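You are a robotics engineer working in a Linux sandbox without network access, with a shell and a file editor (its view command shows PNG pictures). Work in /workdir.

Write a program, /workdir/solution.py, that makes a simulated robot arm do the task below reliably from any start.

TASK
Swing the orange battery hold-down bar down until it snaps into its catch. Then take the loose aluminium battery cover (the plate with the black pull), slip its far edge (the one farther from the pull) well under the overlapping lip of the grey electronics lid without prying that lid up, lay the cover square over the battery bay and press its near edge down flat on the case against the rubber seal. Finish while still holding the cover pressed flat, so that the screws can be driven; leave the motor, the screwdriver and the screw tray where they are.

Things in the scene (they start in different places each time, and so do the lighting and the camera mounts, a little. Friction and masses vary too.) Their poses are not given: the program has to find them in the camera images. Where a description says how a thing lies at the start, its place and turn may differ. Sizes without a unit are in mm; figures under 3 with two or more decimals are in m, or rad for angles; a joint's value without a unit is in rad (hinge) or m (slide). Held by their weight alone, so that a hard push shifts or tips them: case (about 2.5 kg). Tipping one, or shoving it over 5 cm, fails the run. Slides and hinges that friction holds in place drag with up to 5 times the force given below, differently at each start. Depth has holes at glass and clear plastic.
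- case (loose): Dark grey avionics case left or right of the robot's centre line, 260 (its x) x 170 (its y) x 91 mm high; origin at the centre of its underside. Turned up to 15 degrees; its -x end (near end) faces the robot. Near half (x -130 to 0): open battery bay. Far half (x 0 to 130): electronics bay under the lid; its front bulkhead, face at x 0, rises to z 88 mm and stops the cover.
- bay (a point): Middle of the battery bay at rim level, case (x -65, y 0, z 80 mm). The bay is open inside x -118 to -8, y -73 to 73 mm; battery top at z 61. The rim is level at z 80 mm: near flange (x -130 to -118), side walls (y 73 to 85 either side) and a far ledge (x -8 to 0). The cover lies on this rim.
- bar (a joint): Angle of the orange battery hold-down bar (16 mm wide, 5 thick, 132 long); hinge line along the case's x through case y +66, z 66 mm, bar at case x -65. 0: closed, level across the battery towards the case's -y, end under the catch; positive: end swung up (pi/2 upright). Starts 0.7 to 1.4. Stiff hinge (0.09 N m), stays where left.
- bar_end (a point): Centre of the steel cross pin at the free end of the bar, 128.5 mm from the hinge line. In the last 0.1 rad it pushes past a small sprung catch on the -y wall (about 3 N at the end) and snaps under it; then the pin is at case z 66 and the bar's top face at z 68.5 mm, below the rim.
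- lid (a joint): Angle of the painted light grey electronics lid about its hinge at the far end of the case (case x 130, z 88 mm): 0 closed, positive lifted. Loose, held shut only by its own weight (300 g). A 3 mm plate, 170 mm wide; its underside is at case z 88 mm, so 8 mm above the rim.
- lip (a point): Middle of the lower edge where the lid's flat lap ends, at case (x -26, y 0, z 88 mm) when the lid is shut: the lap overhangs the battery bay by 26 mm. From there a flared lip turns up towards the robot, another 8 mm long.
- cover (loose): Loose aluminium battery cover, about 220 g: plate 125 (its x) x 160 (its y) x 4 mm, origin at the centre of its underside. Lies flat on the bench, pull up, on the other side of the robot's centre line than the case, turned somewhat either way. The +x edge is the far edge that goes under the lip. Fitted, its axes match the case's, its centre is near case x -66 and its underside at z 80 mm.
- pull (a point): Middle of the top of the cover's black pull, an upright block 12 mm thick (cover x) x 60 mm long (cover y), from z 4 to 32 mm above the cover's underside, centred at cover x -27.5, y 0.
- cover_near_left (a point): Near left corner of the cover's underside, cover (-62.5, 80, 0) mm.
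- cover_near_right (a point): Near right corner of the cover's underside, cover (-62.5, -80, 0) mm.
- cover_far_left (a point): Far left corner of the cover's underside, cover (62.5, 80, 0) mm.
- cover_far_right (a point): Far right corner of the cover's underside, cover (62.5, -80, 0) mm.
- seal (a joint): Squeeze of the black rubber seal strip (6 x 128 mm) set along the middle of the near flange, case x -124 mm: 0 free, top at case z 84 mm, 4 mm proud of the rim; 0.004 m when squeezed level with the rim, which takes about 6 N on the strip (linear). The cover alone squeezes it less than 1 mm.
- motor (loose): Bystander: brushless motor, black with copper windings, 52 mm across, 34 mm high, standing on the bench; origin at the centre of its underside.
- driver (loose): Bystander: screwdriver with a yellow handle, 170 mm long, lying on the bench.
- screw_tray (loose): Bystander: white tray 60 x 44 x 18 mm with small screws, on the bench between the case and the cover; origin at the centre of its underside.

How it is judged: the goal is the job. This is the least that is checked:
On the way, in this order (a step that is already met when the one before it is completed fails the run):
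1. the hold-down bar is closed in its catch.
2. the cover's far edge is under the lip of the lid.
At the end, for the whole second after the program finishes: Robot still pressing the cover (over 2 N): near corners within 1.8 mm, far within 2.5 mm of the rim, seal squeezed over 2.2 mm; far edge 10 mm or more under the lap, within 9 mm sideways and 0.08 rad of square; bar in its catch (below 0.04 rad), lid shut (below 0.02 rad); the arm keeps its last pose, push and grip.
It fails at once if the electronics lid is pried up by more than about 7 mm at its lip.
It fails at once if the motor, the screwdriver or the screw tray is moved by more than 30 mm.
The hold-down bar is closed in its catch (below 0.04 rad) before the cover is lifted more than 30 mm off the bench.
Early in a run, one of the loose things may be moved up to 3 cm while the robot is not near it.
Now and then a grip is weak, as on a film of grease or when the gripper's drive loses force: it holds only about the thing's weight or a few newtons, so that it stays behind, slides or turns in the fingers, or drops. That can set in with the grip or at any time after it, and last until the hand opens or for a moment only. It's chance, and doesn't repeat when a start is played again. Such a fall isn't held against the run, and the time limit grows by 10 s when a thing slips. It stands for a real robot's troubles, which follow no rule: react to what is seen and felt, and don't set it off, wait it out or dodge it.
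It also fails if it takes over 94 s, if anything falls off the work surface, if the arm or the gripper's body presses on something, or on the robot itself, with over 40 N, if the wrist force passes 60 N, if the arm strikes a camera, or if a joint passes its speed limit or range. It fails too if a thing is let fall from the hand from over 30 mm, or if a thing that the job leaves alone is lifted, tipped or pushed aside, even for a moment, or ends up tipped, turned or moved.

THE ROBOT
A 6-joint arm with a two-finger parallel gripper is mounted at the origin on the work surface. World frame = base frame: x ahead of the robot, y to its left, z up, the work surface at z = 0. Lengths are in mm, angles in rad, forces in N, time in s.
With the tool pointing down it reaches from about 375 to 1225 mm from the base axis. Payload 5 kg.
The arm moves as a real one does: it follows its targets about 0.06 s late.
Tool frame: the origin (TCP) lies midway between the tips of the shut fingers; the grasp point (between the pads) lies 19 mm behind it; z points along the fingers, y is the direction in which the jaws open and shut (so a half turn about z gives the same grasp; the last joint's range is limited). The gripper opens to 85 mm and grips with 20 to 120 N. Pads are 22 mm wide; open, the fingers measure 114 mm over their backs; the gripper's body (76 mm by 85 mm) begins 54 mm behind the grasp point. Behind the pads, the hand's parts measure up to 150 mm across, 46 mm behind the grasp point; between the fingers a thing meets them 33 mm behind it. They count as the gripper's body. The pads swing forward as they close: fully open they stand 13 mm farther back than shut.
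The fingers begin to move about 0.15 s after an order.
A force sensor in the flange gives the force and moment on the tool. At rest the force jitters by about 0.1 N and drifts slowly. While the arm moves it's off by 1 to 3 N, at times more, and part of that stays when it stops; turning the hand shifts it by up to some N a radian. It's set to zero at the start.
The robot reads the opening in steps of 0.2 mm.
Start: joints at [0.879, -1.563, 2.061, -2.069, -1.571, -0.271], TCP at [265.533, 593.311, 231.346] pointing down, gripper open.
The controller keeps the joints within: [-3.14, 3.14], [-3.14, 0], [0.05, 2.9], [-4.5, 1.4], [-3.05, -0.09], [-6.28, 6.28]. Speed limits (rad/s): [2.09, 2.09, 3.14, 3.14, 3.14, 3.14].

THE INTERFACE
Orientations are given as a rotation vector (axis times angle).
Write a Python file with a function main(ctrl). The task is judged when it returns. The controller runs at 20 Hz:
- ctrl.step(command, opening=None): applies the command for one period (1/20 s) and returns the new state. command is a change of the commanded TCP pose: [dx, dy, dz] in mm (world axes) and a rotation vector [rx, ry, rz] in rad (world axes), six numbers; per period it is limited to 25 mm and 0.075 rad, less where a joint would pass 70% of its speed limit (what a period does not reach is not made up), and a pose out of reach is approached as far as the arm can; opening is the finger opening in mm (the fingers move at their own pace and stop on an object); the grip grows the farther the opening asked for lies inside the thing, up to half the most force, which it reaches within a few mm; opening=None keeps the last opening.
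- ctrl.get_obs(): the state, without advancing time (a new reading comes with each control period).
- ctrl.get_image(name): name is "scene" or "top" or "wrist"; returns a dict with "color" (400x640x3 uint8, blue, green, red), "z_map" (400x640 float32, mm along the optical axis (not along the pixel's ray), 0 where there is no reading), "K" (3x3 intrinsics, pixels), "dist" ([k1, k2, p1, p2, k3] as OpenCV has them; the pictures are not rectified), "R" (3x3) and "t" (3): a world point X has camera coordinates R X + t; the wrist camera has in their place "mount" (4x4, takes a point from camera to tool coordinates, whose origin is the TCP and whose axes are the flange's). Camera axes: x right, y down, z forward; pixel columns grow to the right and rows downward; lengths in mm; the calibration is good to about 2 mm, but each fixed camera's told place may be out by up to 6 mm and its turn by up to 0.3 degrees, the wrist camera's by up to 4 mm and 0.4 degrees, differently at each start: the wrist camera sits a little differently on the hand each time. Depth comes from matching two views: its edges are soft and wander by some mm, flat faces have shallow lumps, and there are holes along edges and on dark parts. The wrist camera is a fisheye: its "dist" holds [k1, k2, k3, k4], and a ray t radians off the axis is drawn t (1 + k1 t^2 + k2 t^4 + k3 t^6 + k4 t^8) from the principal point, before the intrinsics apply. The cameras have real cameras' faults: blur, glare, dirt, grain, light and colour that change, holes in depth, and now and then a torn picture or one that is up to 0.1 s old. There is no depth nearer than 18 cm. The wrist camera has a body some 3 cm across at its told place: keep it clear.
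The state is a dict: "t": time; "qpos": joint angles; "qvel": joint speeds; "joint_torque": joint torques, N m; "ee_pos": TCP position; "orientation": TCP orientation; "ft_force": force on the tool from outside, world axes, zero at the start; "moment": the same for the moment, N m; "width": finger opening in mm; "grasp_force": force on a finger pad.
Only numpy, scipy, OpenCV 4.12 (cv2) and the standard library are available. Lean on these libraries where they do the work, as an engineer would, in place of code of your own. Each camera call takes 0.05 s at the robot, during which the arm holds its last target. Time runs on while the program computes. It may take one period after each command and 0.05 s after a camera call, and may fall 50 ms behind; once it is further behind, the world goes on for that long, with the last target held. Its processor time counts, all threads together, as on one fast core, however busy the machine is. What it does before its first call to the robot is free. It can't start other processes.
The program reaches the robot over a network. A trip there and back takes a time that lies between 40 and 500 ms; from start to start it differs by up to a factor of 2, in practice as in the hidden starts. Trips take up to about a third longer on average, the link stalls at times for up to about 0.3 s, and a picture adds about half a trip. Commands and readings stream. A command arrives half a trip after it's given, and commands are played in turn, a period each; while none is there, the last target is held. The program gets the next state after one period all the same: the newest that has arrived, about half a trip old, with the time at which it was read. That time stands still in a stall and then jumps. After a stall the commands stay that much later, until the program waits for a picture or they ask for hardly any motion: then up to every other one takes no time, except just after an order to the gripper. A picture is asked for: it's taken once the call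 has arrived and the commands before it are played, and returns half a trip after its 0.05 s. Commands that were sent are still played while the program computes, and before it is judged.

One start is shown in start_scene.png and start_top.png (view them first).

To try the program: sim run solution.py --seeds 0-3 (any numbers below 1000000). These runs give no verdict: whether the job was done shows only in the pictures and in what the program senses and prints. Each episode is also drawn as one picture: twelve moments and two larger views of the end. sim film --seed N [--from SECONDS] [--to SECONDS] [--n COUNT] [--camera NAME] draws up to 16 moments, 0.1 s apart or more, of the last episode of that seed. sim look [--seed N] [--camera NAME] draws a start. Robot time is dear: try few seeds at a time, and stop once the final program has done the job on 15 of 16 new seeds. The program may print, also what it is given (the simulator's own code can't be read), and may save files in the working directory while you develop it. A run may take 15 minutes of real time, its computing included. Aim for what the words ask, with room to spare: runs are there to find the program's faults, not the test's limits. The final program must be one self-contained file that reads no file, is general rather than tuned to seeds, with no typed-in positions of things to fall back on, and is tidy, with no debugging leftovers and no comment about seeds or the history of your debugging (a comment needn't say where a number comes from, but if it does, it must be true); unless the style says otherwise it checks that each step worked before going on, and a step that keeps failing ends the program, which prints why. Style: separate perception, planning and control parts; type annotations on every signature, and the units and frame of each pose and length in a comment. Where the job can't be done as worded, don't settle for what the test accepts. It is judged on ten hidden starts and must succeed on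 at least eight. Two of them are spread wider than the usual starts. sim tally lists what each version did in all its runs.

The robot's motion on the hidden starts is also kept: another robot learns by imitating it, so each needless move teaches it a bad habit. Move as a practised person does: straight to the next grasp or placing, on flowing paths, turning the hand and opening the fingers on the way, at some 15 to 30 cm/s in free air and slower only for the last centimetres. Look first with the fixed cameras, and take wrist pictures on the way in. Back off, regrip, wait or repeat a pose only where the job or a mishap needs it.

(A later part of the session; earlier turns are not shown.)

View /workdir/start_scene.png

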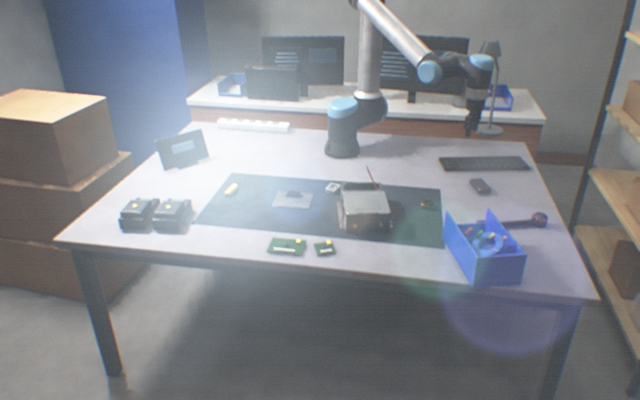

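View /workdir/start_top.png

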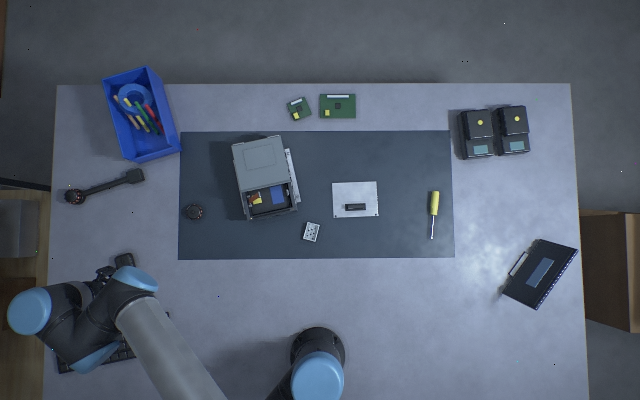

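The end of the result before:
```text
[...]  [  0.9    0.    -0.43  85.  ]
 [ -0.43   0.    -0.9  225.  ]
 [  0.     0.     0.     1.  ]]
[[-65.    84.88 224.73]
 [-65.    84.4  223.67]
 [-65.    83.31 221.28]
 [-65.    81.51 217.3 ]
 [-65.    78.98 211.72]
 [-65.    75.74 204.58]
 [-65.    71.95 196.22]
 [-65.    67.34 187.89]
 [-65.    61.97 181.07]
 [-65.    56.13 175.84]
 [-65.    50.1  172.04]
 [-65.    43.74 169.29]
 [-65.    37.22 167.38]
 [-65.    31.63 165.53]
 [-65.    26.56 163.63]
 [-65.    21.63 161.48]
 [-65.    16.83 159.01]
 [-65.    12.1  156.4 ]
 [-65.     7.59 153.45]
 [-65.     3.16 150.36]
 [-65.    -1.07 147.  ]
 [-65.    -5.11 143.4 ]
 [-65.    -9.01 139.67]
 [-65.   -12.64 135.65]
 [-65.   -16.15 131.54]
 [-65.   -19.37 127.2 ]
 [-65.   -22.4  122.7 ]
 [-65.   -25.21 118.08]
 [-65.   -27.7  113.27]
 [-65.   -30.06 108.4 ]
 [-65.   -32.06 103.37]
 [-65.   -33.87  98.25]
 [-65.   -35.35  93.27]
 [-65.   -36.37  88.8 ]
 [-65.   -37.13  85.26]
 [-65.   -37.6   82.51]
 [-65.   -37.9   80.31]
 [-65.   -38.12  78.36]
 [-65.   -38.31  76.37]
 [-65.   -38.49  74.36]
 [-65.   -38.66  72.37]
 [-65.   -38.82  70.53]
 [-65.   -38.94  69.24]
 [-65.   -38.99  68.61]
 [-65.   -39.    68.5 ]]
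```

```bash
cd /workdir; sim run dev/run.py --seeds 0-1; ls data pics
```

```text
seed 0: ran (22.42 s, 0.42 s of it while the program computed)
  peaks (forces smoothed over 0.04 s; joint_speed as a share of its limit): {'wrist_N': 29.82, 'joint_speed': 0.29}
  printed:
    case [554. 216.   0.] [ 0.    0.   -0.25] 0.79
    cover [ 590. -192.    0.] [0.    0.    0.464] 0.82
    case [546.  204.    1.5] [-0.009 -0.002 -0.245] 0.88
    bar 1.324527755700732
    f0 [-3.74  0.7   4.41]
    ramp end 67.62000000000002 68.07054014195043 [-9.18 -0.54 15.91]
    cover [ 590.9 -212.1    3.4] [-0.004  0.     0.488] 1.0
    held [433. 232. 116.] [ 0.005  0.052 -0.243] 1.0
    case [545.4 204.9   0.9] [-0.005 -0.002 -0.249] 0.79
    [ 1.19184825 -0.13605587  1.0974547 ] [-0.00089034  0.00178927  0.00138099]
    f0 [-2.86 -1.39  1.96]
    ramp end 86.34000000000003 87.3044322567708 [-12.39  -2.76  27.48]
    saved data/r000_2931.pkl
seed 1: ran (25.13 s, 0.35 s of it while the program computed)
  peaks (forces smoothed over 0.04 s; joint_speed as a share of its limit): {'wrist_N': 29.07, 'joint_speed': 0.29}
  printed:
    case [ 530. -264.    0.] [0.   0.   0.25] 0.82
    cover [587.  131.6   0. ] [ 0.     0.    -0.131] 0.83
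    case [ 5.324e+02 -2.756e+02 -3.000e-01] [-0.011 -0.006  0.243] 0.87
    bar 1.0155042695738734
    f0 [-0.54  9.49 10.49]
    ramp end 67.62000000000003 68.04601710372124 [-3.   11.87 17.62]
    cover [6.118e+02 1.082e+02 4.000e-01] [-0.001  0.001 -0.13 ] 1.0
    held [ 415.7 -303.6  115. ] [-0.01   0.05   0.244] 0.95
    case [ 530.6 -272.9    0.8] [-0.008 -0.001  0.237] 0.69
    [-2.49778221  0.72132375 -0.09944082] [-0.00380104  0.00077701  0.00160762]
    f0 [2.64 5.88 1.93]
    ramp end 86.26000000000006 87.39356773661456 [-2.91 11.19 28.24]
    saved data/r001_2930.pkl
seed 0 drawn, picture: /workdir/pics/film_4_0.png
seed 1 drawn, picture: /workdir/pics/film_4_1.png
2 run
data:
ex1.pkl
g_0.pkl
r000_2931.pkl
r001_2930.pkl

pics:
a.png
b.png
film_1_0.png
film_2_0.png
film_4_0.png
film_4_1.png
look_1.png
look_2.png
```

View /workdir/pics/film_4_1.png

```bash
cd /workdir; cat > dev/tr.py <<'E'
import sys,pickle,glob,numpy as np
np.set_printoptions(precision=2,suppress=True,linewidth=220)
ev=pickle.load(open(glob.glob('data/r%03d*'%int(sys.argv[1]))[0],'rb'))
t0,t1=float(sys.argv[2]),float(sys.argv[3]);k=int(sys.argv[4]) if len(sys.argv)>4 else 1
p=ev[0][1]['ee_pos'].copy();i=0
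for e in ev:
    if e[0]=='step':
        p=p+e[1][:3];o=e[3];i+=1
        if t0<=o['t']<=t1 and i%k==0: print('%.2f'%o['t'],'cmd',p,e[2],'pos',o['ee_pos'],'F',o['ft_force'],'M',o['moment'],'w %.1f g %.1f'%(o['width'],o['grasp_force']))
    if e[0]=='img' and t0<=e[3]['t']<=t1: print('IMG',e[1],e[3]['t'])
E
python3 dev/tr.py 1 0 30 2
cat > dev/ov.py <<'E'
import sys,pickle,glob,numpy as np,cv2
ims=[]
for r in sys.argv[1:]:
    ev=pickle.load(open(glob.glob('data/r%03d*'%int(r))[0],'rb'))
    ims+=[e[2]['color'] for e in ev if e[0]=='img']
while len(ims)%3: ims.append(ims[0]*0)
cv2.imwrite('pics/a.png',np.vstack([np.hstack(ims[i:i+3]) for i in range(0,len(ims),3)]))
E
python3 dev/ov.py 0 1
```

View /workdir/pics/a.png

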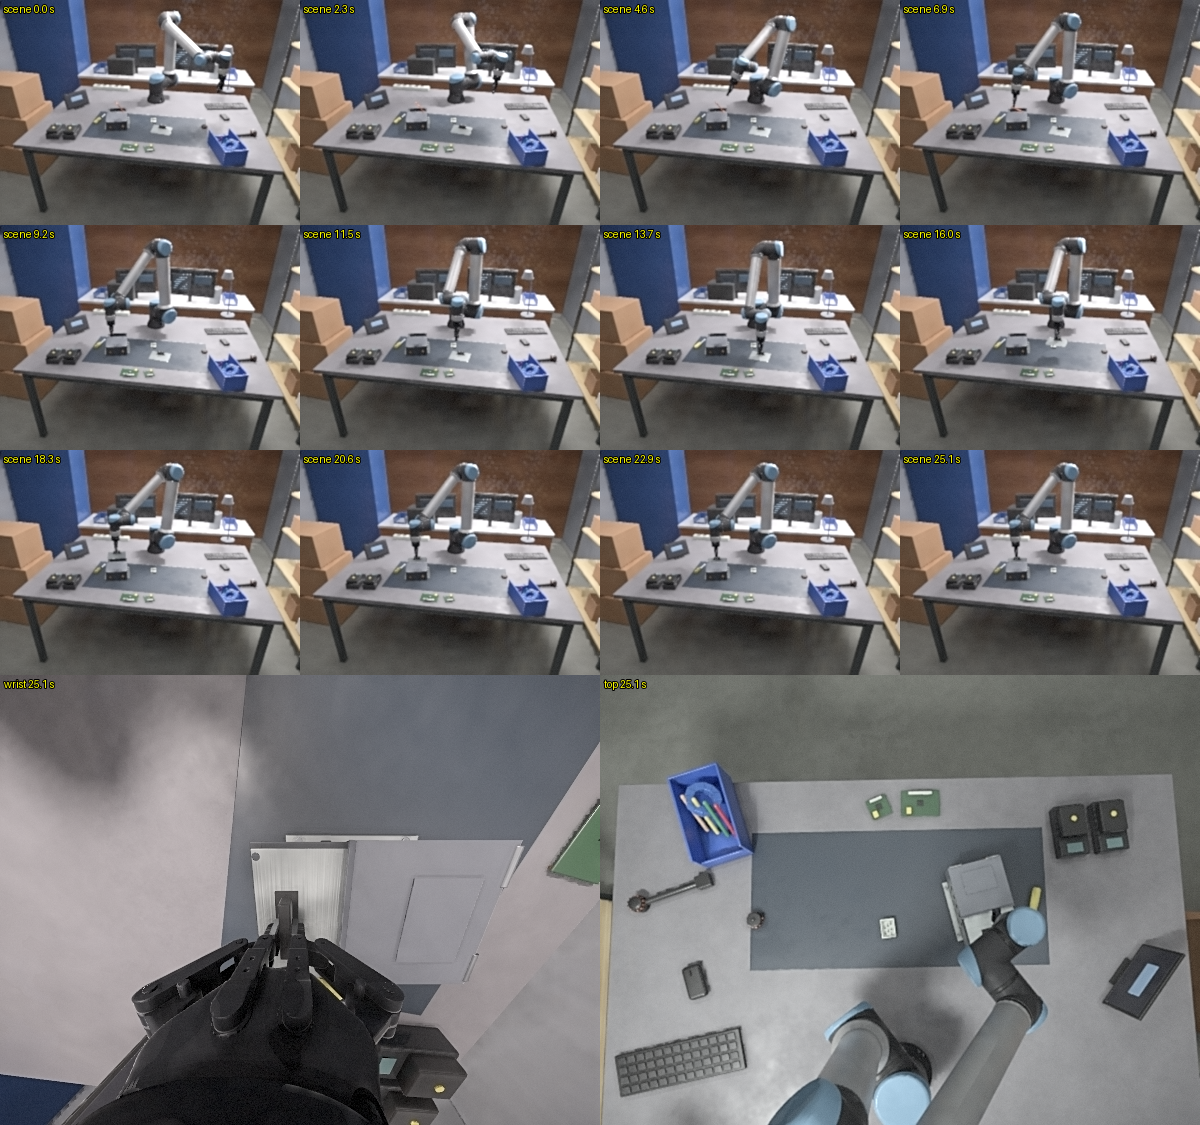

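```text
0.00 cmd [265.53 593.31 231.34] None pos [265.53 593.31 231.34] F [0. 0. 0.] M [0.01 0.01 0.  ] w 85.3 g 0.0
IMG top 0.525
0.75 cmd [265.84 591.94 231.33] 0.0 pos [265.52 593.32 231.35] F [-0.01  0.25 -0.16] M [-0.01 -0.    0.01] w 85.3 g 0.0
0.88 cmd [267.34 585.37 231.28] 0.0 pos [265.52 593.31 231.35] F [-0.14 -0.06 -0.05] M [ 0.01 -0.    0.01] w 85.3 g 0.0
0.97 cmd [270.34 572.21 231.17] 0.0 pos [265.53 593.32 231.33] F [-0.05  0.13  0.  ] M [-0.02  0.01 -0.02] w 85.3 g 0.0
1.11 cmd [274.85 552.48 231.01] 0.0 pos [265.55 593.29 231.35] F [-0.24  0.31  0.03] M [ 0.01 -0.    0.01] w 85.3 g 0.0
1.13 cmd [280.53 527.55 230.81] 0.0 pos [265.59 593.23 231.33] F [-0.11  0.1  -0.06] M [ 0.02 -0.01  0.  ] w 85.3 g 0.0
1.23 cmd [286.54 501.24 230.6 ] 0.0 pos [265.76 592.4  231.34] F [-0.58  0.99  0.25] M [0.13 0.05 0.01] w 85.3 g 0.0
1.39 cmd [292.54 474.94 230.39] 0.0 pos [268.23 581.36 231.2 ] F [ 0.99 -0.24  0.01] M [-0.11 -0.02 -0.01] w 65.2 g 0.0
1.47 cmd [298.54 448.63 230.18] 0.0 pos [270.12 573.21 231.12] F [ 0.26  2.82 -1.02] M [ 0.22  0.05 -0.01] w 54.2 g 0.0
1.55 cmd [304.54 422.32 229.97] 0.0 pos [273.63 557.99 231.03] F [-0.3   2.53  0.26] M [0.21 0.03 0.  ] w 41.4 g 0.0
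1.65 cmd [310.54 396.02 229.76] 0.0 pos [279.08 534.24 230.87] F [-0.88  3.12 -0.45] M [ 0.13  0.01 -0.  ] w 25.6 g 0.0
1.81 cmd [316.54 369.71 229.55] 0.0 pos [288.55 492.71 230.57] F [-0.38  2.53  1.52] M [ 0.15  0.   -0.  ] w 1.3 g 0.0
1.88 cmd [322.54 343.4  229.34] 0.0 pos [293.05 472.98 230.42] F [-0.31  2.38  2.15] M [ 0.17 -0.02  0.  ] w 0.0 g 0.0
2.01 cmd [328.54 317.1  229.13] 0.0 pos [300.57 440.07 230.16] F [ 0.65  1.19 -0.31] M [ 0.19 -0.02  0.  ] w 0.0 g 0.0
2.10 cmd [334.55 290.79 228.92] 0.0 pos [306.07 415.96 229.95] F [0.6  1.94 0.06] M [0.24 0.   0.01] w 0.0 g 0.0
2.20 cmd [340.55 264.48 228.71] 0.0 pos [312.07 389.65 229.75] F [ 2.01  2.99 -1.27] M [0.28 0.   0.01] w 0.0 g 0.0
2.27 cmd [346.55 238.18 228.49] 0.0 pos [316.58 369.94 229.6 ] F [2.57 2.41 1.74] M [0.3 0.  0. ] w 0.0 g 0.0
2.38 cmd [352.55 211.87 228.28] 0.0 pos [322.58 343.62 229.38] F [1.02 2.72 1.67] M [0.33 0.   0.  ] w 0.0 g 0.0
2.48 cmd [358.55 185.56 228.07] 0.0 pos [329.09 315.12 229.15] F [ 2.07  2.4  -0.16] M [ 0.36 -0.01  0.01] w 0.0 g 0.0
2.56 cmd [364.55 159.26 227.86] 0.0 pos [333.57 295.4  228.99] F [ 1.09  3.66 -0.93] M [ 0.38  0.01 -0.  ] w 0.0 g 0.0
2.70 cmd [370.55 132.95 227.65] 0.0 pos [342.1  258.13 228.71] F [1.16 1.26 1.85] M [ 0.43  0.01 -0.  ] w 0.0 g 0.0
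2.80 cmd [376.56 106.65 227.44] 0.0 pos [348.1  231.84 228.5 ] F [0.77 2.24 2.44] M [0.45 0.03 0.  ] w 0.0 g 0.0
2.88 cmd [382.56  80.34 227.23] 0.0 pos [352.6  212.11 228.33] F [0.92 4.11 0.27] M [ 0.49  0.03 -0.01] w 0.0 g 0.0
2.98 cmd [388.56  54.03 227.02] 0.0 pos [358.6  185.81 228.13] F [-0.38  3.11  0.18] M [ 0.52  0.03 -0.01] w 0.0 g 0.0
3.10 cmd [394.56  27.73 226.81] 0.0 pos [366.1  152.93 227.86] F [1.25 2.85 0.25] M [ 0.57  0.03 -0.01] w 0.0 g 0.0
3.21 cmd [400.56   1.42 226.6 ] 0.0 pos [372.55 124.95 227.72] F [ 3.19  2.83 -1.82] M [0.58 0.   0.03] w 0.0 g 0.0
3.31 cmd [406.56 -24.89 226.39] 0.0 pos [378.12 100.29 227.44] F [0.85 5.   0.29] M [0.64 0.09 0.01] w 0.0 g 0.0
3.35 cmd [412.56 -51.19 226.17] 0.0 pos [380.61  89.38 227.35] F [-0.11  2.5  -0.03] M [ 0.63  0.04 -0.  ] w 0.0 g 0.0
3.42 cmd [418.56 -77.5  225.96] 0.0 pos [385.11  69.65 227.19] F [3.33 4.52 1.14] M [ 0.65  0.07 -0.02] w 0.0 g 0.0
3.60 cmd [ 424.57 -103.81  225.75] 0.0 pos [395.61  23.61 226.8 ] F [ 1.49  3.81 -1.22] M [ 0.7   0.07 -0.  ] w 0.0 g 0.0
3.70 cmd [ 430.57 -130.11  225.54] 0.0 pos [401.61  -2.7  226.57] F [ 1.25  3.77 -0.75] M [0.73 0.1  0.  ] w 0.0 g 0.0
3.81 cmd [ 436.31 -155.27  225.34] 0.0 pos [408.11 -31.2  226.37] F [1.89 4.08 0.8 ] M [0.77 0.12 0.  ] w 0.0 g 0.0
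3.88 cmd [ 440.91 -175.45  225.18] 0.0 pos [412.61 -50.92 226.2 ] F [1.09 4.43 0.21] M [ 0.8   0.12 -0.02] w 0.0 g 0.0
4.00 cmd [ 444.02 -189.07  225.07] 0.0 pos [419.6  -81.61 225.95] F [ 1.06  5.49 -0.4 ] M [0.84 0.14 0.01] w 0.0 g 0.0
4.10 cmd [ 445.62 -196.08  225.01] 0.0 pos [ 425.61 -107.93  225.75] F [0.98 5.44 0.62] M [0.85 0.16 0.01] w 0.0 g 0.0
4.21 cmd [ 445.98 -197.69  225.  ] 0.0 pos [ 432.08 -136.29  225.54] F [2.47 4.36 0.65] M [ 0.83  0.16 -0.02] w 0.0 g 0.0
4.31 cmd [ 445.99 -197.72  225.  ] None pos [ 437.52 -160.44  225.3 ] F [3.53 4.15 0.1 ] M [0.75 0.17 0.01] w 0.0 g 0.0
IMG wrist 5.05
5.17 cmd [ 446.05 -197.94  224.81] 0.0 pos [ 445.99 -197.73  224.99] F [1.52 5.79 0.99] M [ 0.95  0.2  -0.  ] w 0.0 g 0.0
5.28 cmd [ 446.74 -200.72  222.32] 0.0 pos [ 445.99 -197.72  225.  ] F [1.53 5.86 0.86] M [ 0.94  0.2  -0.  ] w 0.0 g 0.0
5.37 cmd [ 448.66 -208.4   215.43] 0.0 pos [ 445.99 -197.73  225.  ] F [1.65 5.83 1.16] M [ 0.92  0.2  -0.02] w 0.0 g 0.0
5.47 cmd [ 451.86 -221.21  203.96] 0.0 pos [ 446.   -197.73  225.  ] F [1.47 5.86 1.  ] M [0.95 0.2  0.  ] w 0.0 g 0.0
5.57 cmd [ 456.17 -238.41  188.54] 0.0 pos [ 446.   -197.78  224.97] F [1.84 6.03 1.37] M [ 0.95  0.2  -0.01] w 0.0 g 0.0
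5.68 cmd [ 460.28 -254.86  174.21] 0.0 pos [ 446.5  -199.5   223.49] F [1.45 6.56 0.94] M [ 1.    0.22 -0.01] w 0.0 g 0.0
5.79 cmd [ 463.39 -267.38  164.55] None pos [ 448.07 -205.56  218.2 ] F [1.32 6.9  1.06] M [ 1.01  0.22 -0.01] w 0.0 g 0.0
5.88 cmd [ 466.12 -278.38  157.03] None pos [ 449.95 -213.27  211.17] F [0.93 7.71 2.1 ] M [ 1.12  0.25 -0.03] w 0.0 g 0.0
5.97 cmd [ 468.39 -287.51  150.75] None pos [ 453.45 -226.64  199.44] F [-0.39  5.95  1.11] M [ 1.02  0.21 -0.  ] w 0.0 g 0.0
6.08 cmd [ 470.12 -294.52  144.98] None pos [ 457.69 -244.4   183.14] F [ 3.84  0.4  -2.64] M [ 0.62  0.13 -0.03] w 0.0 g 0.0
6.17 cmd [ 471.72 -300.97  138.55] None pos [ 459.89 -253.48  175.2 ] F [2.01 5.7  0.77] M [ 1.    0.22 -0.03] w 0.0 g 0.0
6.27 cmd [ 473.17 -306.81  131.54] None pos [ 463.02 -266.1   165.24] F [1.55 5.67 1.33] M [ 0.91  0.19 -0.  ] w 0.0 g 0.0
6.38 cmd [ 474.47 -312.08  124.06] None pos [ 465.98 -278.09  156.9 ] F [-0.12  7.42  1.61] M [ 1.1   0.32 -0.05] w 0.0 g 1.0
6.47 cmd [ 475.62 -316.74  116.15] None pos [ 467.96 -286.32  150.8 ] F [ 0.85  8.95 -0.53] M [ 1.86  0.46 -0.02] w 0.0 g 1.4
6.58 cmd [ 476.59 -320.65  107.82] None pos [ 470.09 -294.69  144.1 ] F [-0.06  8.74  1.76] M [ 1.67  0.47 -0.05] w -0.0 g 1.3
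6.67 cmd [ 477.37 -323.79   99.15] None pos [ 471.58 -300.61  138.3 ] F [-0.02  7.58  1.32] M [ 1.57  0.44 -0.06] w -0.0 g 1.3
6.79 cmd [ 477.96 -326.17   90.57] None pos [ 473.28 -307.43  130.18] F [0.15 8.19 0.26] M [ 1.44  0.41 -0.04] w -0.0 g 1.3
6.88 cmd [ 478.29 -327.49   84.08] None pos [ 474.48 -312.2   123.3 ] F [1.37 7.9  1.23] M [ 1.36  0.39 -0.04] w -0.0 g 1.3
6.97 cmd [ 478.44 -328.09   79.63] None pos [ 475.43 -316.09  116.73] F [-0.15  8.11  2.72] M [ 1.22  0.36 -0.05] w -0.0 g 1.3
7.08 cmd [ 478.53 -328.47   75.67] None pos [ 476.59 -320.67  107.05] F [0.81 7.35 2.64] M [ 1.13  0.34 -0.05] w -0.0 g 1.3
7.15 cmd [ 478.61 -328.81   71.68] None pos [ 477.13 -322.84  101.33] F [0.78 8.67 2.3 ] M [ 1.04  0.32 -0.03] w -0.0 g 1.3
7.24 cmd [ 478.67 -329.04   68.94] None pos [ 477.75 -325.32   93.4 ] F [0.99 5.72 1.21] M [ 0.94  0.28 -0.03] w -0.0 g 1.2
7.38 cmd [ 478.68 -329.08   68.5 ] None pos [ 478.25 -327.45   84.15] F [1.07 5.12 2.33] M [ 0.72  0.2  -0.04] w -0.0 g 1.2
7.47 cmd [ 478.68 -329.08   68.5 ] None pos [ 478.44 -328.1    80.  ] F [1.45 6.2  6.08] M [ 0.92  0.27 -0.04] w -0.0 g 3.0
7.57 cmd [ 478.68 -329.08   68.5 ] None pos [ 478.55 -328.47   76.09] F [0.61 5.52 3.64] M [ 0.69  0.3  -0.04] w -0.0 g 1.8
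7.67 cmd [ 478.68 -329.08   68.5 ] None pos [ 478.59 -328.71   72.08] F [1.78 3.67 1.21] M [ 0.4   0.13 -0.03] w -0.0 g 0.6
7.78 cmd [ 478.68 -329.08   68.5 ] None pos [ 478.61 -328.9    69.04] F [2.06 5.24 2.76] M [ 0.6   0.1  -0.04] w -0.0 g 1.1
7.87 cmd [ 478.68 -329.08   68.5 ] None pos [ 478.69 -328.94   68.55] F [-0.54  9.49 10.49] M [ 1.81  0.85 -0.05] w 0.0 g 5.0
7.98 cmd [ 478.68 -329.08   68.34] None pos [ 478.69 -328.91   68.57] F [-0.21  8.38  8.21] M [ 1.55  0.73 -0.04] w 0.0 g 3.9
8.07 cmd [ 478.68 -329.08   68.18] None pos [ 478.69 -328.92   68.58] F [-0.01  8.36  7.93] M [ 1.5   0.73 -0.04] w 0.0 g 3.7
8.18 cmd [ 478.68 -329.08   68.02] None pos [ 478.69 -328.91   68.57] F [0.21 8.37 7.87] M [ 1.48  0.71 -0.04] w 0.0 g 3.7
8.28 cmd [ 478.68 -329.08   67.86] None pos [ 478.69 -328.94   68.59] F [-0.18  8.31  7.76] M [ 1.49  0.7  -0.03] w 0.0 g 3.7
8.37 cmd [ 478.68 -329.08   67.7 ] None pos [ 478.69 -328.92   68.55] F [-0.69  9.09 10.  ] M [ 1.72  0.83 -0.04] w 0.0 g 4.6
8.46 cmd [ 478.68 -329.08   67.62] None pos [ 478.74 -328.94   68.47] F [-1.26 10.08 11.84] M [ 2.    1.01 -0.02] w 0.0 g 5.7
8.54 cmd [ 478.68 -329.08   67.62] None pos [ 478.75 -328.97   68.39] F [-1.8  10.95 13.36] M [ 2.21  1.15 -0.04] w 0.0 g 6.5
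8.69 cmd [ 478.68 -329.08   67.62] None pos [ 478.79 -328.96   68.21] F [-2.73 12.06 16.34] M [ 2.6   1.42 -0.03] w 0.0 g 7.9
8.79 cmd [ 478.68 -329.08   67.62] None pos [ 478.8  -328.96   68.1 ] F [-3.2  13.22 18.36] M [ 2.85  1.6  -0.01] w 0.0 g 8.9
8.88 cmd [ 478.68 -329.08   67.62] None pos [ 478.83 -329.     68.02] F [-3.17 11.9  19.07] M [ 2.55  1.52 -0.01] w 0.0 g 9.3
8.92 cmd [ 478.68 -329.08   67.92] None pos [ 478.86 -329.07   68.05] F [-3.   11.87 17.62] M [ 2.49  1.42 -0.02] w 0.0 g 8.5
9.01 cmd [ 478.68 -329.08   71.71] None pos [ 478.87 -329.09   68.05] F [-2.99 12.04 18.1 ] M [ 2.57  1.47 -0.02] w 0.0 g 8.8
9.16 cmd [ 478.68 -329.08   82.2 ] None pos [ 478.86 -329.08   68.05] F [-2.86 12.07 18.09] M [ 2.58  1.45 -0.03] w 0.0 g 8.7
9.28 cmd [ 478.68 -329.08   99.6 ] 42.0 pos [ 478.86 -329.07   68.04] F [-2.8  12.21 17.99] M [ 2.57  1.45 -0.02] w 0.0 g 8.7
9.37 cmd [ 479.08 -326.8   120.79] 42.0 pos [ 478.86 -329.05   68.03] F [-2.74 12.03 18.12] M [2.57 1.46 0.  ] w 0.0 g 8.7
9.47 cmd [ 480.9  -316.34  138.26] 42.0 pos [ 478.81 -329.04   68.22] F [-1.01  9.3  11.82] M [ 1.73  0.96 -0.02] w 0.0 g 5.9
9.59 cmd [ 484.12 -297.89  146.15] 42.0 pos [ 478.53 -328.88   71.83] F [ 2.    3.92 -0.65] M [ 0.03  0.02 -0.03] w 0.0 g 0.0
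9.65 cmd [ 487.93 -276.07  146.  ] 42.0 pos [ 478.49 -328.86   76.93] F [ 2.57  2.71 -1.09] M [ 0.02  0.01 -0.04] w 0.0 g 0.0
9.78 cmd [ 492.3  -251.01  144.11] 42.0 pos [ 478.51 -328.84   95.96] F [ 1.77  2.46 -0.2 ] M [-0.03  0.   -0.03] w 0.0 g 0.0
9.87 cmd [ 496.99 -224.17  142.09] 42.0 pos [ 478.92 -327.64  115.1 ] F [2.89 2.02 0.67] M [-0.18  0.03 -0.05] w 2.5 g 0.0
9.97 cmd [ 501.68 -197.31  140.07] 42.0 pos [ 480.56 -319.89  134.28] F [ 1.    1.81 -0.15] M [-0.2   0.07 -0.03] w 17.1 g 0.0
10.07 cmd [ 506.36 -170.46  138.04] 42.0 pos [ 483.87 -301.85  145.6 ] F [3.26 2.34 1.91] M [-0.07  0.02 -0.02] w 33.3 g 0.0
10.18 cmd [ 511.05 -143.6   136.02] 42.0 pos [ 487.52 -280.31  146.66] F [2.29 3.15 1.46] M [-0.08  0.01 -0.04] w 41.9 g 0.0
10.28 cmd [ 515.74 -116.74  133.99] 42.0 pos [ 492.01 -253.48  144.44] F [3.8  0.89 0.7 ] M [-0.04 -0.   -0.02] w 41.9 g 0.0
10.38 cmd [520.43 -89.88 131.97] 42.0 pos [ 496.24 -228.95  142.5 ] F [2.75 2.12 0.31] M [-0.01  0.01 -0.03] w 41.9 g 0.0
10.47 cmd [525.11 -63.03 129.94] 42.0 pos [ 500.91 -202.04  140.44] F [ 3.2   1.62 -0.3 ] M [ 0.01 -0.   -0.03] w 41.9 g 0.0
10.57 cmd [529.8  -36.17 127.92] 42.0 pos [ 505.65 -175.19  138.45] F [ 2.    2.63 -1.25] M [-0.01  0.01 -0.01] w 41.9 g 0.0
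10.69 cmd [534.49  -9.31 125.89] 42.0 pos [ 511.09 -143.84  136.06] F [1.56 0.7  0.02] M [ 0.   -0.01 -0.02] w 41.9 g 0.0
10.78 cmd [539.18  17.54 123.87] 42.0 pos [ 515.37 -119.23  134.21] F [ 2.14  4.73 -0.88] M [-0.    0.01 -0.03] w 41.9 g 0.0
10.85 cmd [543.86  44.4  121.84] 42.0 pos [ 518.5  -101.32  132.85] F [0.32 3.74 1.35] M [-0.03 -0.01 -0.  ] w 41.9 g 0.0
10.96 cmd [548.55  71.24 119.82] 42.0 pos [523.58 -72.23 130.66] F [1.72 2.34 2.77] M [-0.02 -0.01 -0.03] w 41.9 g 0.0
11.09 cmd [552.92  96.27 117.93] 42.0 pos [529.82 -36.4  127.96] F [0.29 0.35 0.8 ] M [-0.03 -0.01 -0.02] w 41.9 g 0.0
11.18 cmd [556.29 115.61 116.48] 42.0 pos [534.11 -11.8  126.07] F [0.99 2.06 0.59] M [ 0.   -0.   -0.03] w 41.9 g 0.0
11.29 cmd [558.49 128.24 115.52] 42.0 pos [539.2   17.3  123.91] F [1.12 2.68 0.37] M [-0.01 -0.01 -0.03] w 41.9 g 0.0
11.39 cmd [559.53 134.17 115.08] 42.0 pos [543.89  44.14 121.9 ] F [ 2.08  0.5  -1.6 ] M [-0.01 -0.01 -0.02] w 41.9 g 0.0
11.49 cmd [559.71 135.2  115.  ] 42.0 pos [548.54  70.89 119.87] F [ 1.59  1.01 -0.99] M [ 0.03  0.01 -0.  ] w 41.9 g 0.0
11.57 cmd [559.71 135.2  115.  ] None pos [552.19  91.92 118.28] F [ 0.73  2.12 -0.04] M [ 0.1  -0.02 -0.03] w 41.9 g 0.0
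IMG wrist 12.15
12.32 cmd [560.24 134.7  113.73] 42.0 pos [559.71 135.21 115.01] F [1.54 1.1  0.03] M [ 0.   -0.01 -0.01] w 41.9 g 0.0
12.42 cmd [562.75 132.33 107.65] 42.0 pos [559.71 135.19 115.01] F [1.45 0.81 0.12] M [-0.    0.   -0.01] w 41.9 g 0.0
12.53 cmd [567.78 127.57  95.48] 42.0 pos [559.71 135.2  115.  ] F [ 1.35  0.96 -0.07] M [ 0.   -0.01 -0.  ] w 41.9 g 0.0
12.63 cmd [575.28 120.48  77.33] 42.0 pos [559.7  135.18 114.98] F [1.26 1.02 0.39] M [ 0.   -0.   -0.02] w 41.9 g 0.0
12.72 cmd [581.85 114.28  56.25] 42.0 pos [559.89 135.03 114.7 ] F [0.82 1.02 1.04] M [ 0.03  0.03 -0.01] w 41.9 g 0.0
12.82 cmd [584.3  111.96  37.59] None pos [561.44 133.73 111.37] F [0.98 1.7  1.4 ] M [ 0.04  0.02 -0.02] w 41.9 g 0.0
12.92 cmd [584.51 111.76  24.33] None pos [564.39 130.91 104.13] F [ 3.04  0.41 -1.46] M [-0.16 -0.14 -0.02] w 41.9 g 0.0
13.00 cmd [584.51 111.76  15.64] None pos [566.7  128.8   98.67] F [0.25 1.06 3.46] M [0.12 0.1  0.01] w 41.9 g 0.0
13.07 cmd [584.51 111.76   9.33] None pos [571.02 124.93  88.94] F [0.7  2.08 1.62] M [ 0.08  0.06 -0.01] w 41.9 g 0.0
13.19 cmd [584.51 111.76   7.54] None pos [580.12 116.17  63.78] F [1.37 1.73 1.01] M [-0.05 -0.09 -0.01] w 41.9 g 0.0
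13.31 cmd [584.51 111.76   7.5 ] 0.0 pos [584.02 112.17  40.74] F [ 3.    2.04 -1.05] M [-0.08 -0.07 -0.  ] w 41.9 g 0.0
13.38 cmd [584.51 111.76   7.5 ] 0.0 pos [584.38 111.7   30.39] F [ 1.5   2.23 -0.59] M [-0.03 -0.01  0.  ] w 41.9 g 0.0
13.47 cmd [584.51 111.76   7.5 ] 0.0 pos [584.31 111.72  19.61] F [0.6  0.83 0.01] M [ 0.01 -0.01 -0.02] w 41.9 g 0.0
13.57 cmd [584.51 111.76   7.5 ] 0.0 pos [584.38 111.76  12.14] F [ 1.04  0.92 -0.18] M [ 0.01 -0.01 -0.01] w 41.9 g 0.0
13.72 cmd [584.51 111.76   7.5 ] 0.0 pos [584.31 111.76   7.39] F [ 1.29  1.62 -0.42] M [0. 0. 0.] w 41.9 g 0.0
13.82 cmd [584.51 111.76   7.5 ] 0.0 pos [584.46 111.76   7.41] F [ 1.53  1.68 -0.31] M [0.01 0.   0.  ] w 41.9 g 0.0
13.93 cmd [584.51 111.76   7.5 ] 0.0 pos [584.5  111.76   7.49] F [ 1.34  1.85 -0.27] M [ 0.   -0.02 -0.01] w 28.8 g 0.0
14.00 cmd [584.51 111.76   7.5 ] None pos [584.49 111.76   7.48] F [ 1.45  1.73 -0.11] M [-0.   -0.01 -0.01] w 17.5 g 0.0
IMG wrist 14.7083
14.78 cmd [584.51 111.76   7.8 ] None pos [584.76 111.74   7.69] F [1.42 1.67 2.99] M [-0.02 -0.17  0.  ] w 10.8 g 59.2
14.86 cmd [584.51 111.76  11.59] None pos [584.77 111.72   7.7 ] F [1.51 1.74 2.8 ] M [-0.02 -0.14  0.  ] w 10.8 g 59.2
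14.98 cmd [584.51 111.76  22.08] None pos [584.78 111.73   7.71] F [1.49 1.92 2.82] M [-0.   -0.16 -0.01] w 10.8 g 59.2
15.09 cmd [584.51 111.76  39.43] None pos [584.77 111.72   7.69] F [1.42 1.66 2.93] M [ 0.01 -0.15 -0.  ] w 10.8 g 59.2
15.18 cmd [584.45 111.63  61.15] None pos [584.71 111.75   7.74] F [ 1.75  1.67 -0.68] M [-0.04 -0.23 -0.02] w 10.8 g 58.8
15.28 cmd [583.36 109.25  82.99] None pos [584.17 111.78   9.67] F [ 1.1   2.11 -3.94] M [ 0.01  0.03 -0.02] w 10.8 g 58.5
15.38 cmd [580.45 102.86 103.65] None pos [583.99 111.79  16.62] F [ 2.37  0.23 -4.3 ] M [-0.01  0.05 -0.02] w 10.8 g 58.5
15.48 cmd [575.11  91.14 121.26] None pos [583.95 111.79  29.67] F [ 0.95  0.61 -3.84] M [ 0.    0.09 -0.02] w 10.8 g 58.5
15.53 cmd [566.94  73.23 133.79] None pos [583.96 111.77  38.88] F [ 0.75  2.15 -3.66] M [-0.01  0.06 -0.01] w 10.8 g 58.5
15.68 cmd [557.16  51.76 139.56] None pos [583.86 110.73  71.64] F [ 1.14  2.72 -4.33] M [ 0.09 -0.   -0.  ] w 10.8 g 58.5
15.76 cmd [546.96  29.39 140.09] None pos [582.67 107.94  87.92] F [ 1.83  3.72 -4.33] M [ 0.14 -0.01 -0.01] w 10.8 g 58.5
15.85 cmd [536.83   7.15 139.03] None pos [580.39 102.29 104.69] F [ 1.75  2.67 -3.2 ] M [ 0.19 -0.09 -0.01] w 10.8 g 58.5
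15.91 cmd [526.72 -15.02 137.98] None pos [577.47  96.6  114.06] F [ 2.03  2.39 -3.17] M [ 0.15 -0.   -0.  ] w 10.8 g 58.5
16.04 cmd [516.62 -37.18 136.93] None pos [567.86  74.97 132.69] F [ 2.08  2.2  -2.51] M [ 0.13 -0.05 -0.03] w 10.8 g 58.5
16.11 cmd [506.52 -59.35 135.88] None pos [561.51  61.08 137.71] F [ 0.16  0.61 -2.9 ] M [ 0.05 -0.01 -0.01] w 10.8 g 58.5
16.27 cmd [496.42 -81.51 134.83] None pos [545.38  25.89 139.97] F [ 2.18  3.86 -2.95] M [ 0.    0.03 -0.01] w 10.8 g 58.5
16.38 cmd [ 486.31 -103.67  133.78] None pos [534.25   1.8  138.66] F [ 1.72  2.17 -2.07] M [ 0.    0.03 -0.02] w 10.8 g 58.5
16.48 cmd [ 476.21 -125.84  132.73] None pos [524.14 -20.34 137.57] F [ 0.73  2.49 -4.04] M [ 0.02  0.01 -0.01] w 10.8 g 58.5
16.58 cmd [ 466.11 -148.    131.68] None pos [513.21 -44.34 136.43] F [ 1.27  2.3  -3.33] M [ 0.01 -0.   -0.03] w 10.8 g 58.5
16.69 cmd [ 456.01 -170.17  130.63] None pos [502.26 -68.33 135.29] F [ 3.31  2.14 -2.42] M [ 0.   -0.   -0.03] w 10.8 g 58.5
16.78 cmd [ 445.91 -192.33  129.58] None pos [493.05 -88.67 134.36] F [ 1.8   3.25 -2.97] M [-0.   -0.02 -0.01] w 10.8 g 58.5
16.89 cmd [ 435.8  -214.5   128.53] None pos [ 482.08 -112.65  133.19] F [ 3.11  2.58 -2.44] M [-0.   -0.03 -0.01] w 10.8 g 58.5
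16.96 cmd [ 425.7  -236.66  127.48] None pos [ 475.35 -127.4   132.48] F [ 3.02  2.39 -0.39] M [ 0.   -0.02 -0.02] w 10.8 g 58.5
17.04 cmd [ 415.6  -258.82  126.43] None pos [ 466.93 -145.87  131.6 ] F [ 2.07  2.8  -2.81] M [-0.01 -0.05 -0.02] w 10.8 g 58.5
17.17 cmd [ 406.03 -279.81  125.43] None pos [ 454.32 -173.58  130.31] F [ 3.2   4.21 -2.86] M [ 0.01 -0.03 -0.04] w 10.8 g 58.5
17.27 cmd [ 398.65 -296.    124.67] None pos [ 444.22 -195.72  129.25] F [ 2.08  1.52 -3.93] M [ 0.01 -0.06 -0.03] w 10.8 g 58.5
17.33 cmd [ 394.1  -305.99  124.19] None pos [ 437.49 -210.5   128.55] F [ 1.91  1.73 -4.76] M [ 0.02 -0.05 -0.04] w 10.8 g 58.5
17.48 cmd [ 392.32 -309.9   124.01] None pos [ 423.19 -241.89  127.07] F [ 3.39  2.67 -3.09] M [ 0.02 -0.06 -0.03] w 10.8 g 58.5
17.58 cmd [ 392.12 -310.33  123.99] None pos [ 412.34 -265.7   125.91] F [ 2.14  3.32 -3.03] M [-0.06 -0.04 -0.05] w 10.8 g 58.5
17.68 cmd [ 392.12 -310.33  123.99] None pos [ 404.06 -283.9   125.08] F [ 1.68  2.18 -2.89] M [-0.17  0.01 -0.02] w 10.8 g 58.5
IMG wrist 18.325
18.55 cmd [ 392.38 -310.12  122.56] None pos [ 392.02 -310.17  123.81] F [ 2.42  3.59 -2.79] M [ 0.01 -0.08 -0.05] w 10.8 g 58.5
18.67 cmd [ 393.53 -309.18  116.14] None pos [ 392.02 -310.18  123.81] F [ 2.41  3.38 -2.9 ] M [ 0.   -0.1  -0.03] w 10.8 g 58.5
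18.75 cmd [ 395.24 -307.78  106.6 ] None pos [ 392.02 -310.17  123.82] F [ 2.48  3.43 -2.69] M [ 0.02 -0.08 -0.03] w 10.8 g 58.5
18.88 cmd [ 397.75 -306.28   97.95] None pos [ 392.02 -310.17  123.8 ] F [ 2.24  3.42 -2.7 ] M [ 0.   -0.07 -0.03] w 10.8 g 58.5
18.98 cmd [ 401.82 -304.93   94.43] None pos [ 392.24 -310.08  122.97] F [ 2.16  3.62 -1.77] M [-0.   -0.03 -0.05] w 10.8 g 58.5
18.99 cmd [ 406.02 -303.81   93.44] None pos [ 392.36 -310.06  122.54] F [ 2.18  3.43 -1.77] M [-0.02 -0.06 -0.04] w 10.8 g 58.5
19.17 cmd [ 410.45 -302.74   93.39] None pos [ 394.23 -308.27  111.2 ] F [ 1.43  2.46 -1.25] M [ 0.05 -0.01 -0.05] w 10.8 g 58.5
19.25 cmd [ 414.83 -301.68   93.39] None pos [ 395.7  -307.41  104.22] F [ 3.19  2.75 -2.21] M [-0.03 -0.06 -0.04] w 10.8 g 58.5
19.38 cmd [ 419.2  -300.62   93.39] None pos [ 399.47 -305.24   95.54] F [ 2.3   2.87 -3.41] M [ 0.02 -0.08 -0.05] w 10.8 g 58.5
19.43 cmd [ 423.57 -299.57   93.39] None pos [ 401.86 -304.53   94.03] F [ 2.26  3.24 -3.02] M [ 0.01 -0.08 -0.04] w 10.8 g 58.5
19.56 cmd [ 427.95 -298.51   93.39] None pos [ 406.57 -303.41   93.18] F [ 2.34  3.04 -3.18] M [ 0.01 -0.07 -0.04] w 10.8 g 58.5
19.65 cmd [ 432.32 -297.45   93.39] None pos [ 410.64 -302.5    93.19] F [ 1.53  3.16 -2.48] M [-0.01 -0.09 -0.04] w 10.8 g 58.5
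19.73 cmd [ 436.7  -296.39   93.39] None pos [ 414.31 -301.64   93.22] F [ 1.89  2.88 -2.83] M [ 0.01 -0.07 -0.03] w 10.8 g 58.5
19.86 cmd [ 441.12 -295.32   93.38] None pos [ 419.76 -300.3    93.22] F [ 2.74  3.04 -3.32] M [ 0.03 -0.15 -0.04] w 10.8 g 58.5
19.98 cmd [ 442.72 -294.93   92.63] None pos [ 423.8  -299.32   93.2 ] F [ 1.55  3.09 -2.72] M [ 0.01 -0.05 -0.05] w 10.8 g 58.5
20.02 cmd [ 442.63 -294.96   91.62] None pos [ 425.95 -298.8    93.21] F [ 1.87  3.38 -3.22] M [ 0.01 -0.09 -0.04] w 10.8 g 58.5
20.17 cmd [ 442.53 -294.98   90.63] None pos [ 432.15 -297.3    93.21] F [ 2.15  3.59 -2.47] M [ 0.01 -0.09 -0.03] w 10.8 g 58.5
20.27 cmd [ 442.43 -295.     89.64] None pos [ 436.9  -296.17   93.22] F [ 2.39  3.92 -2.83] M [ 0.01 -0.08 -0.03] w 10.8 g 58.5
20.37 cmd [ 442.35 -295.03   88.77] None pos [ 440.8  -295.24   93.19] F [ 2.82  3.21 -2.47] M [ 0.02 -0.16 -0.04] w 10.8 g 58.5
20.47 cmd [ 442.32 -295.03   88.5 ] None pos [ 442.63 -294.89   92.53] F [ 2.98  3.03 -3.18] M [ 0.   -0.14 -0.04] w 10.8 g 58.5
20.56 cmd [ 442.32 -295.03   88.5 ] None pos [ 442.56 -294.78   91.53] F [ 2.28  2.9  -2.56] M [ 0.01 -0.04 -0.05] w 10.8 g 58.5
20.63 cmd [ 442.32 -295.03   88.5 ] None pos [ 442.45 -294.81   90.79] F [ 2.17  2.69 -2.25] M [-0.01 -0.02 -0.04] w 10.8 g 58.5
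20.69 cmd [ 442.32 -295.03   88.5 ] None pos [ 442.41 -294.84   90.23] F [ 2.28  3.48 -0.87] M [ 0.15 -0.04 -0.04] w 10.8 g 58.7
20.84 cmd [ 442.32 -295.03   88.5 ] None pos [ 442.33 -294.88   88.88] F [2.45 4.92 1.34] M [ 0.51  0.06 -0.05] w 10.8 g 59.0
20.98 cmd [ 442.32 -295.03   88.5 ] None pos [ 442.28 -294.9    88.45] F [2.64 5.88 1.93] M [ 0.67  0.09 -0.06] w 10.8 g 59.2
21.07 cmd [ 442.32 -295.03   88.34] None pos [ 442.3  -294.9    88.46] F [2.15 6.03 2.08] M [ 0.68  0.2  -0.07] w 10.8 g 59.2
21.17 cmd [ 442.32 -295.03   88.18] None pos [ 442.29 -294.89   88.45] F [2.04 5.91 2.1 ] M [ 0.66  0.23 -0.08] w 10.8 g 59.2
21.26 cmd [ 442.32 -295.03   88.02] None pos [ 442.29 -294.9    88.45] F [2.13 5.78 1.95] M [ 0.67  0.24 -0.07] w 10.8 g 59.2
21.33 cmd [ 442.32 -295.03   87.86] None pos [ 442.29 -294.89   88.46] F [2.03 5.85 2.08] M [ 0.67  0.24 -0.07] w 10.8 g 59.2
21.47 cmd [ 442.32 -295.03   87.7 ] None pos [ 442.3  -294.9    88.42] F [1.92 5.79 2.  ] M [ 0.66  0.26 -0.07] w 10.8 g 59.2
21.57 cmd [ 442.32 -295.03   87.54] None pos [ 442.29 -294.88   88.26] F [1.88 5.75 2.33] M [ 0.69  0.27 -0.06] w 10.8 g 59.2
21.63 cmd [ 442.32 -295.03   87.38] None pos [ 442.3  -294.9    88.18] F [2.21 5.89 2.66] M [ 0.7   0.26 -0.07] w 10.8 g 59.2
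21.77 cmd [ 442.32 -295.03   87.22] None pos [ 442.31 -294.91   87.98] F [1.88 6.18 2.95] M [ 0.77  0.29 -0.07] w 10.8 g 59.3
21.87 cmd [ 442.32 -295.03   87.06] None pos [ 442.31 -294.92   87.78] F [0.9  6.25 4.49] M [ 0.81  0.45 -0.06] w 10.8 g 59.5
21.96 cmd [ 442.32 -295.03   86.9 ] None pos [ 442.32 -294.93   87.65] F [0.44 6.7  5.27] M [ 0.86  0.54 -0.07] w 10.8 g 59.7
22.07 cmd [ 442.32 -295.03   86.74] None pos [ 442.35 -294.99   87.56] F [0.33 7.24 7.61] M [ 0.99  0.64 -0.09] w 10.8 g 60.0
22.12 cmd [ 442.32 -295.03   86.58] None pos [ 442.39 -295.05   87.55] F [-0.1   7.66  8.84] M [ 1.08  0.74 -0.1 ] w 10.8 g 60.1
22.27 cmd [ 442.32 -295.03   86.42] None pos [ 442.53 -295.24   87.53] F [-0.55  8.1  13.71] M [ 1.32  0.96 -0.1 ] w 10.8 g 60.8
22.38 cmd [ 442.32 -295.03   86.26] None pos [ 442.6  -295.32   87.48] F [-1.38  8.56 16.46] M [ 1.49  1.09 -0.09] w 10.8 g 61.3
22.47 cmd [ 442.32 -295.03   86.26] None pos [ 442.69 -295.43   87.47] F [-1.81  9.28 19.15] M [ 1.62  1.21 -0.07] w 10.8 g 61.6
22.50 cmd [ 442.32 -295.03   86.26] None pos [ 442.72 -295.47   87.47] F [-2.03  9.45 20.02] M [ 1.67  1.26 -0.07] w 10.8 g 61.8
22.59 cmd [ 442.32 -295.03   86.26] None pos [ 442.81 -295.6    87.47] F [-2.22 10.15 22.83] M [ 1.84  1.38 -0.06] w 11.0 g 62.1
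22.76 cmd [ 442.32 -295.03   86.26] None pos [ 442.93 -295.75   87.41] F [-2.81 10.68 27.01] M [ 2.07  1.58 -0.06] w 11.0 g 62.8
22.88 cmd [ 442.32 -295.03   86.26] None pos [ 442.98 -295.81   87.39] F [-2.91 11.19 28.24] M [ 2.13  1.63 -0.05] w 11.0 g 63.0
22.95 cmd [ 442.32 -295.03   86.26] None pos [ 442.99 -295.82   87.4 ] F [-2.9  11.21 28.  ] M [ 2.13  1.65 -0.06] w 11.0 g 62.9
IMG wrist 23.6417
```

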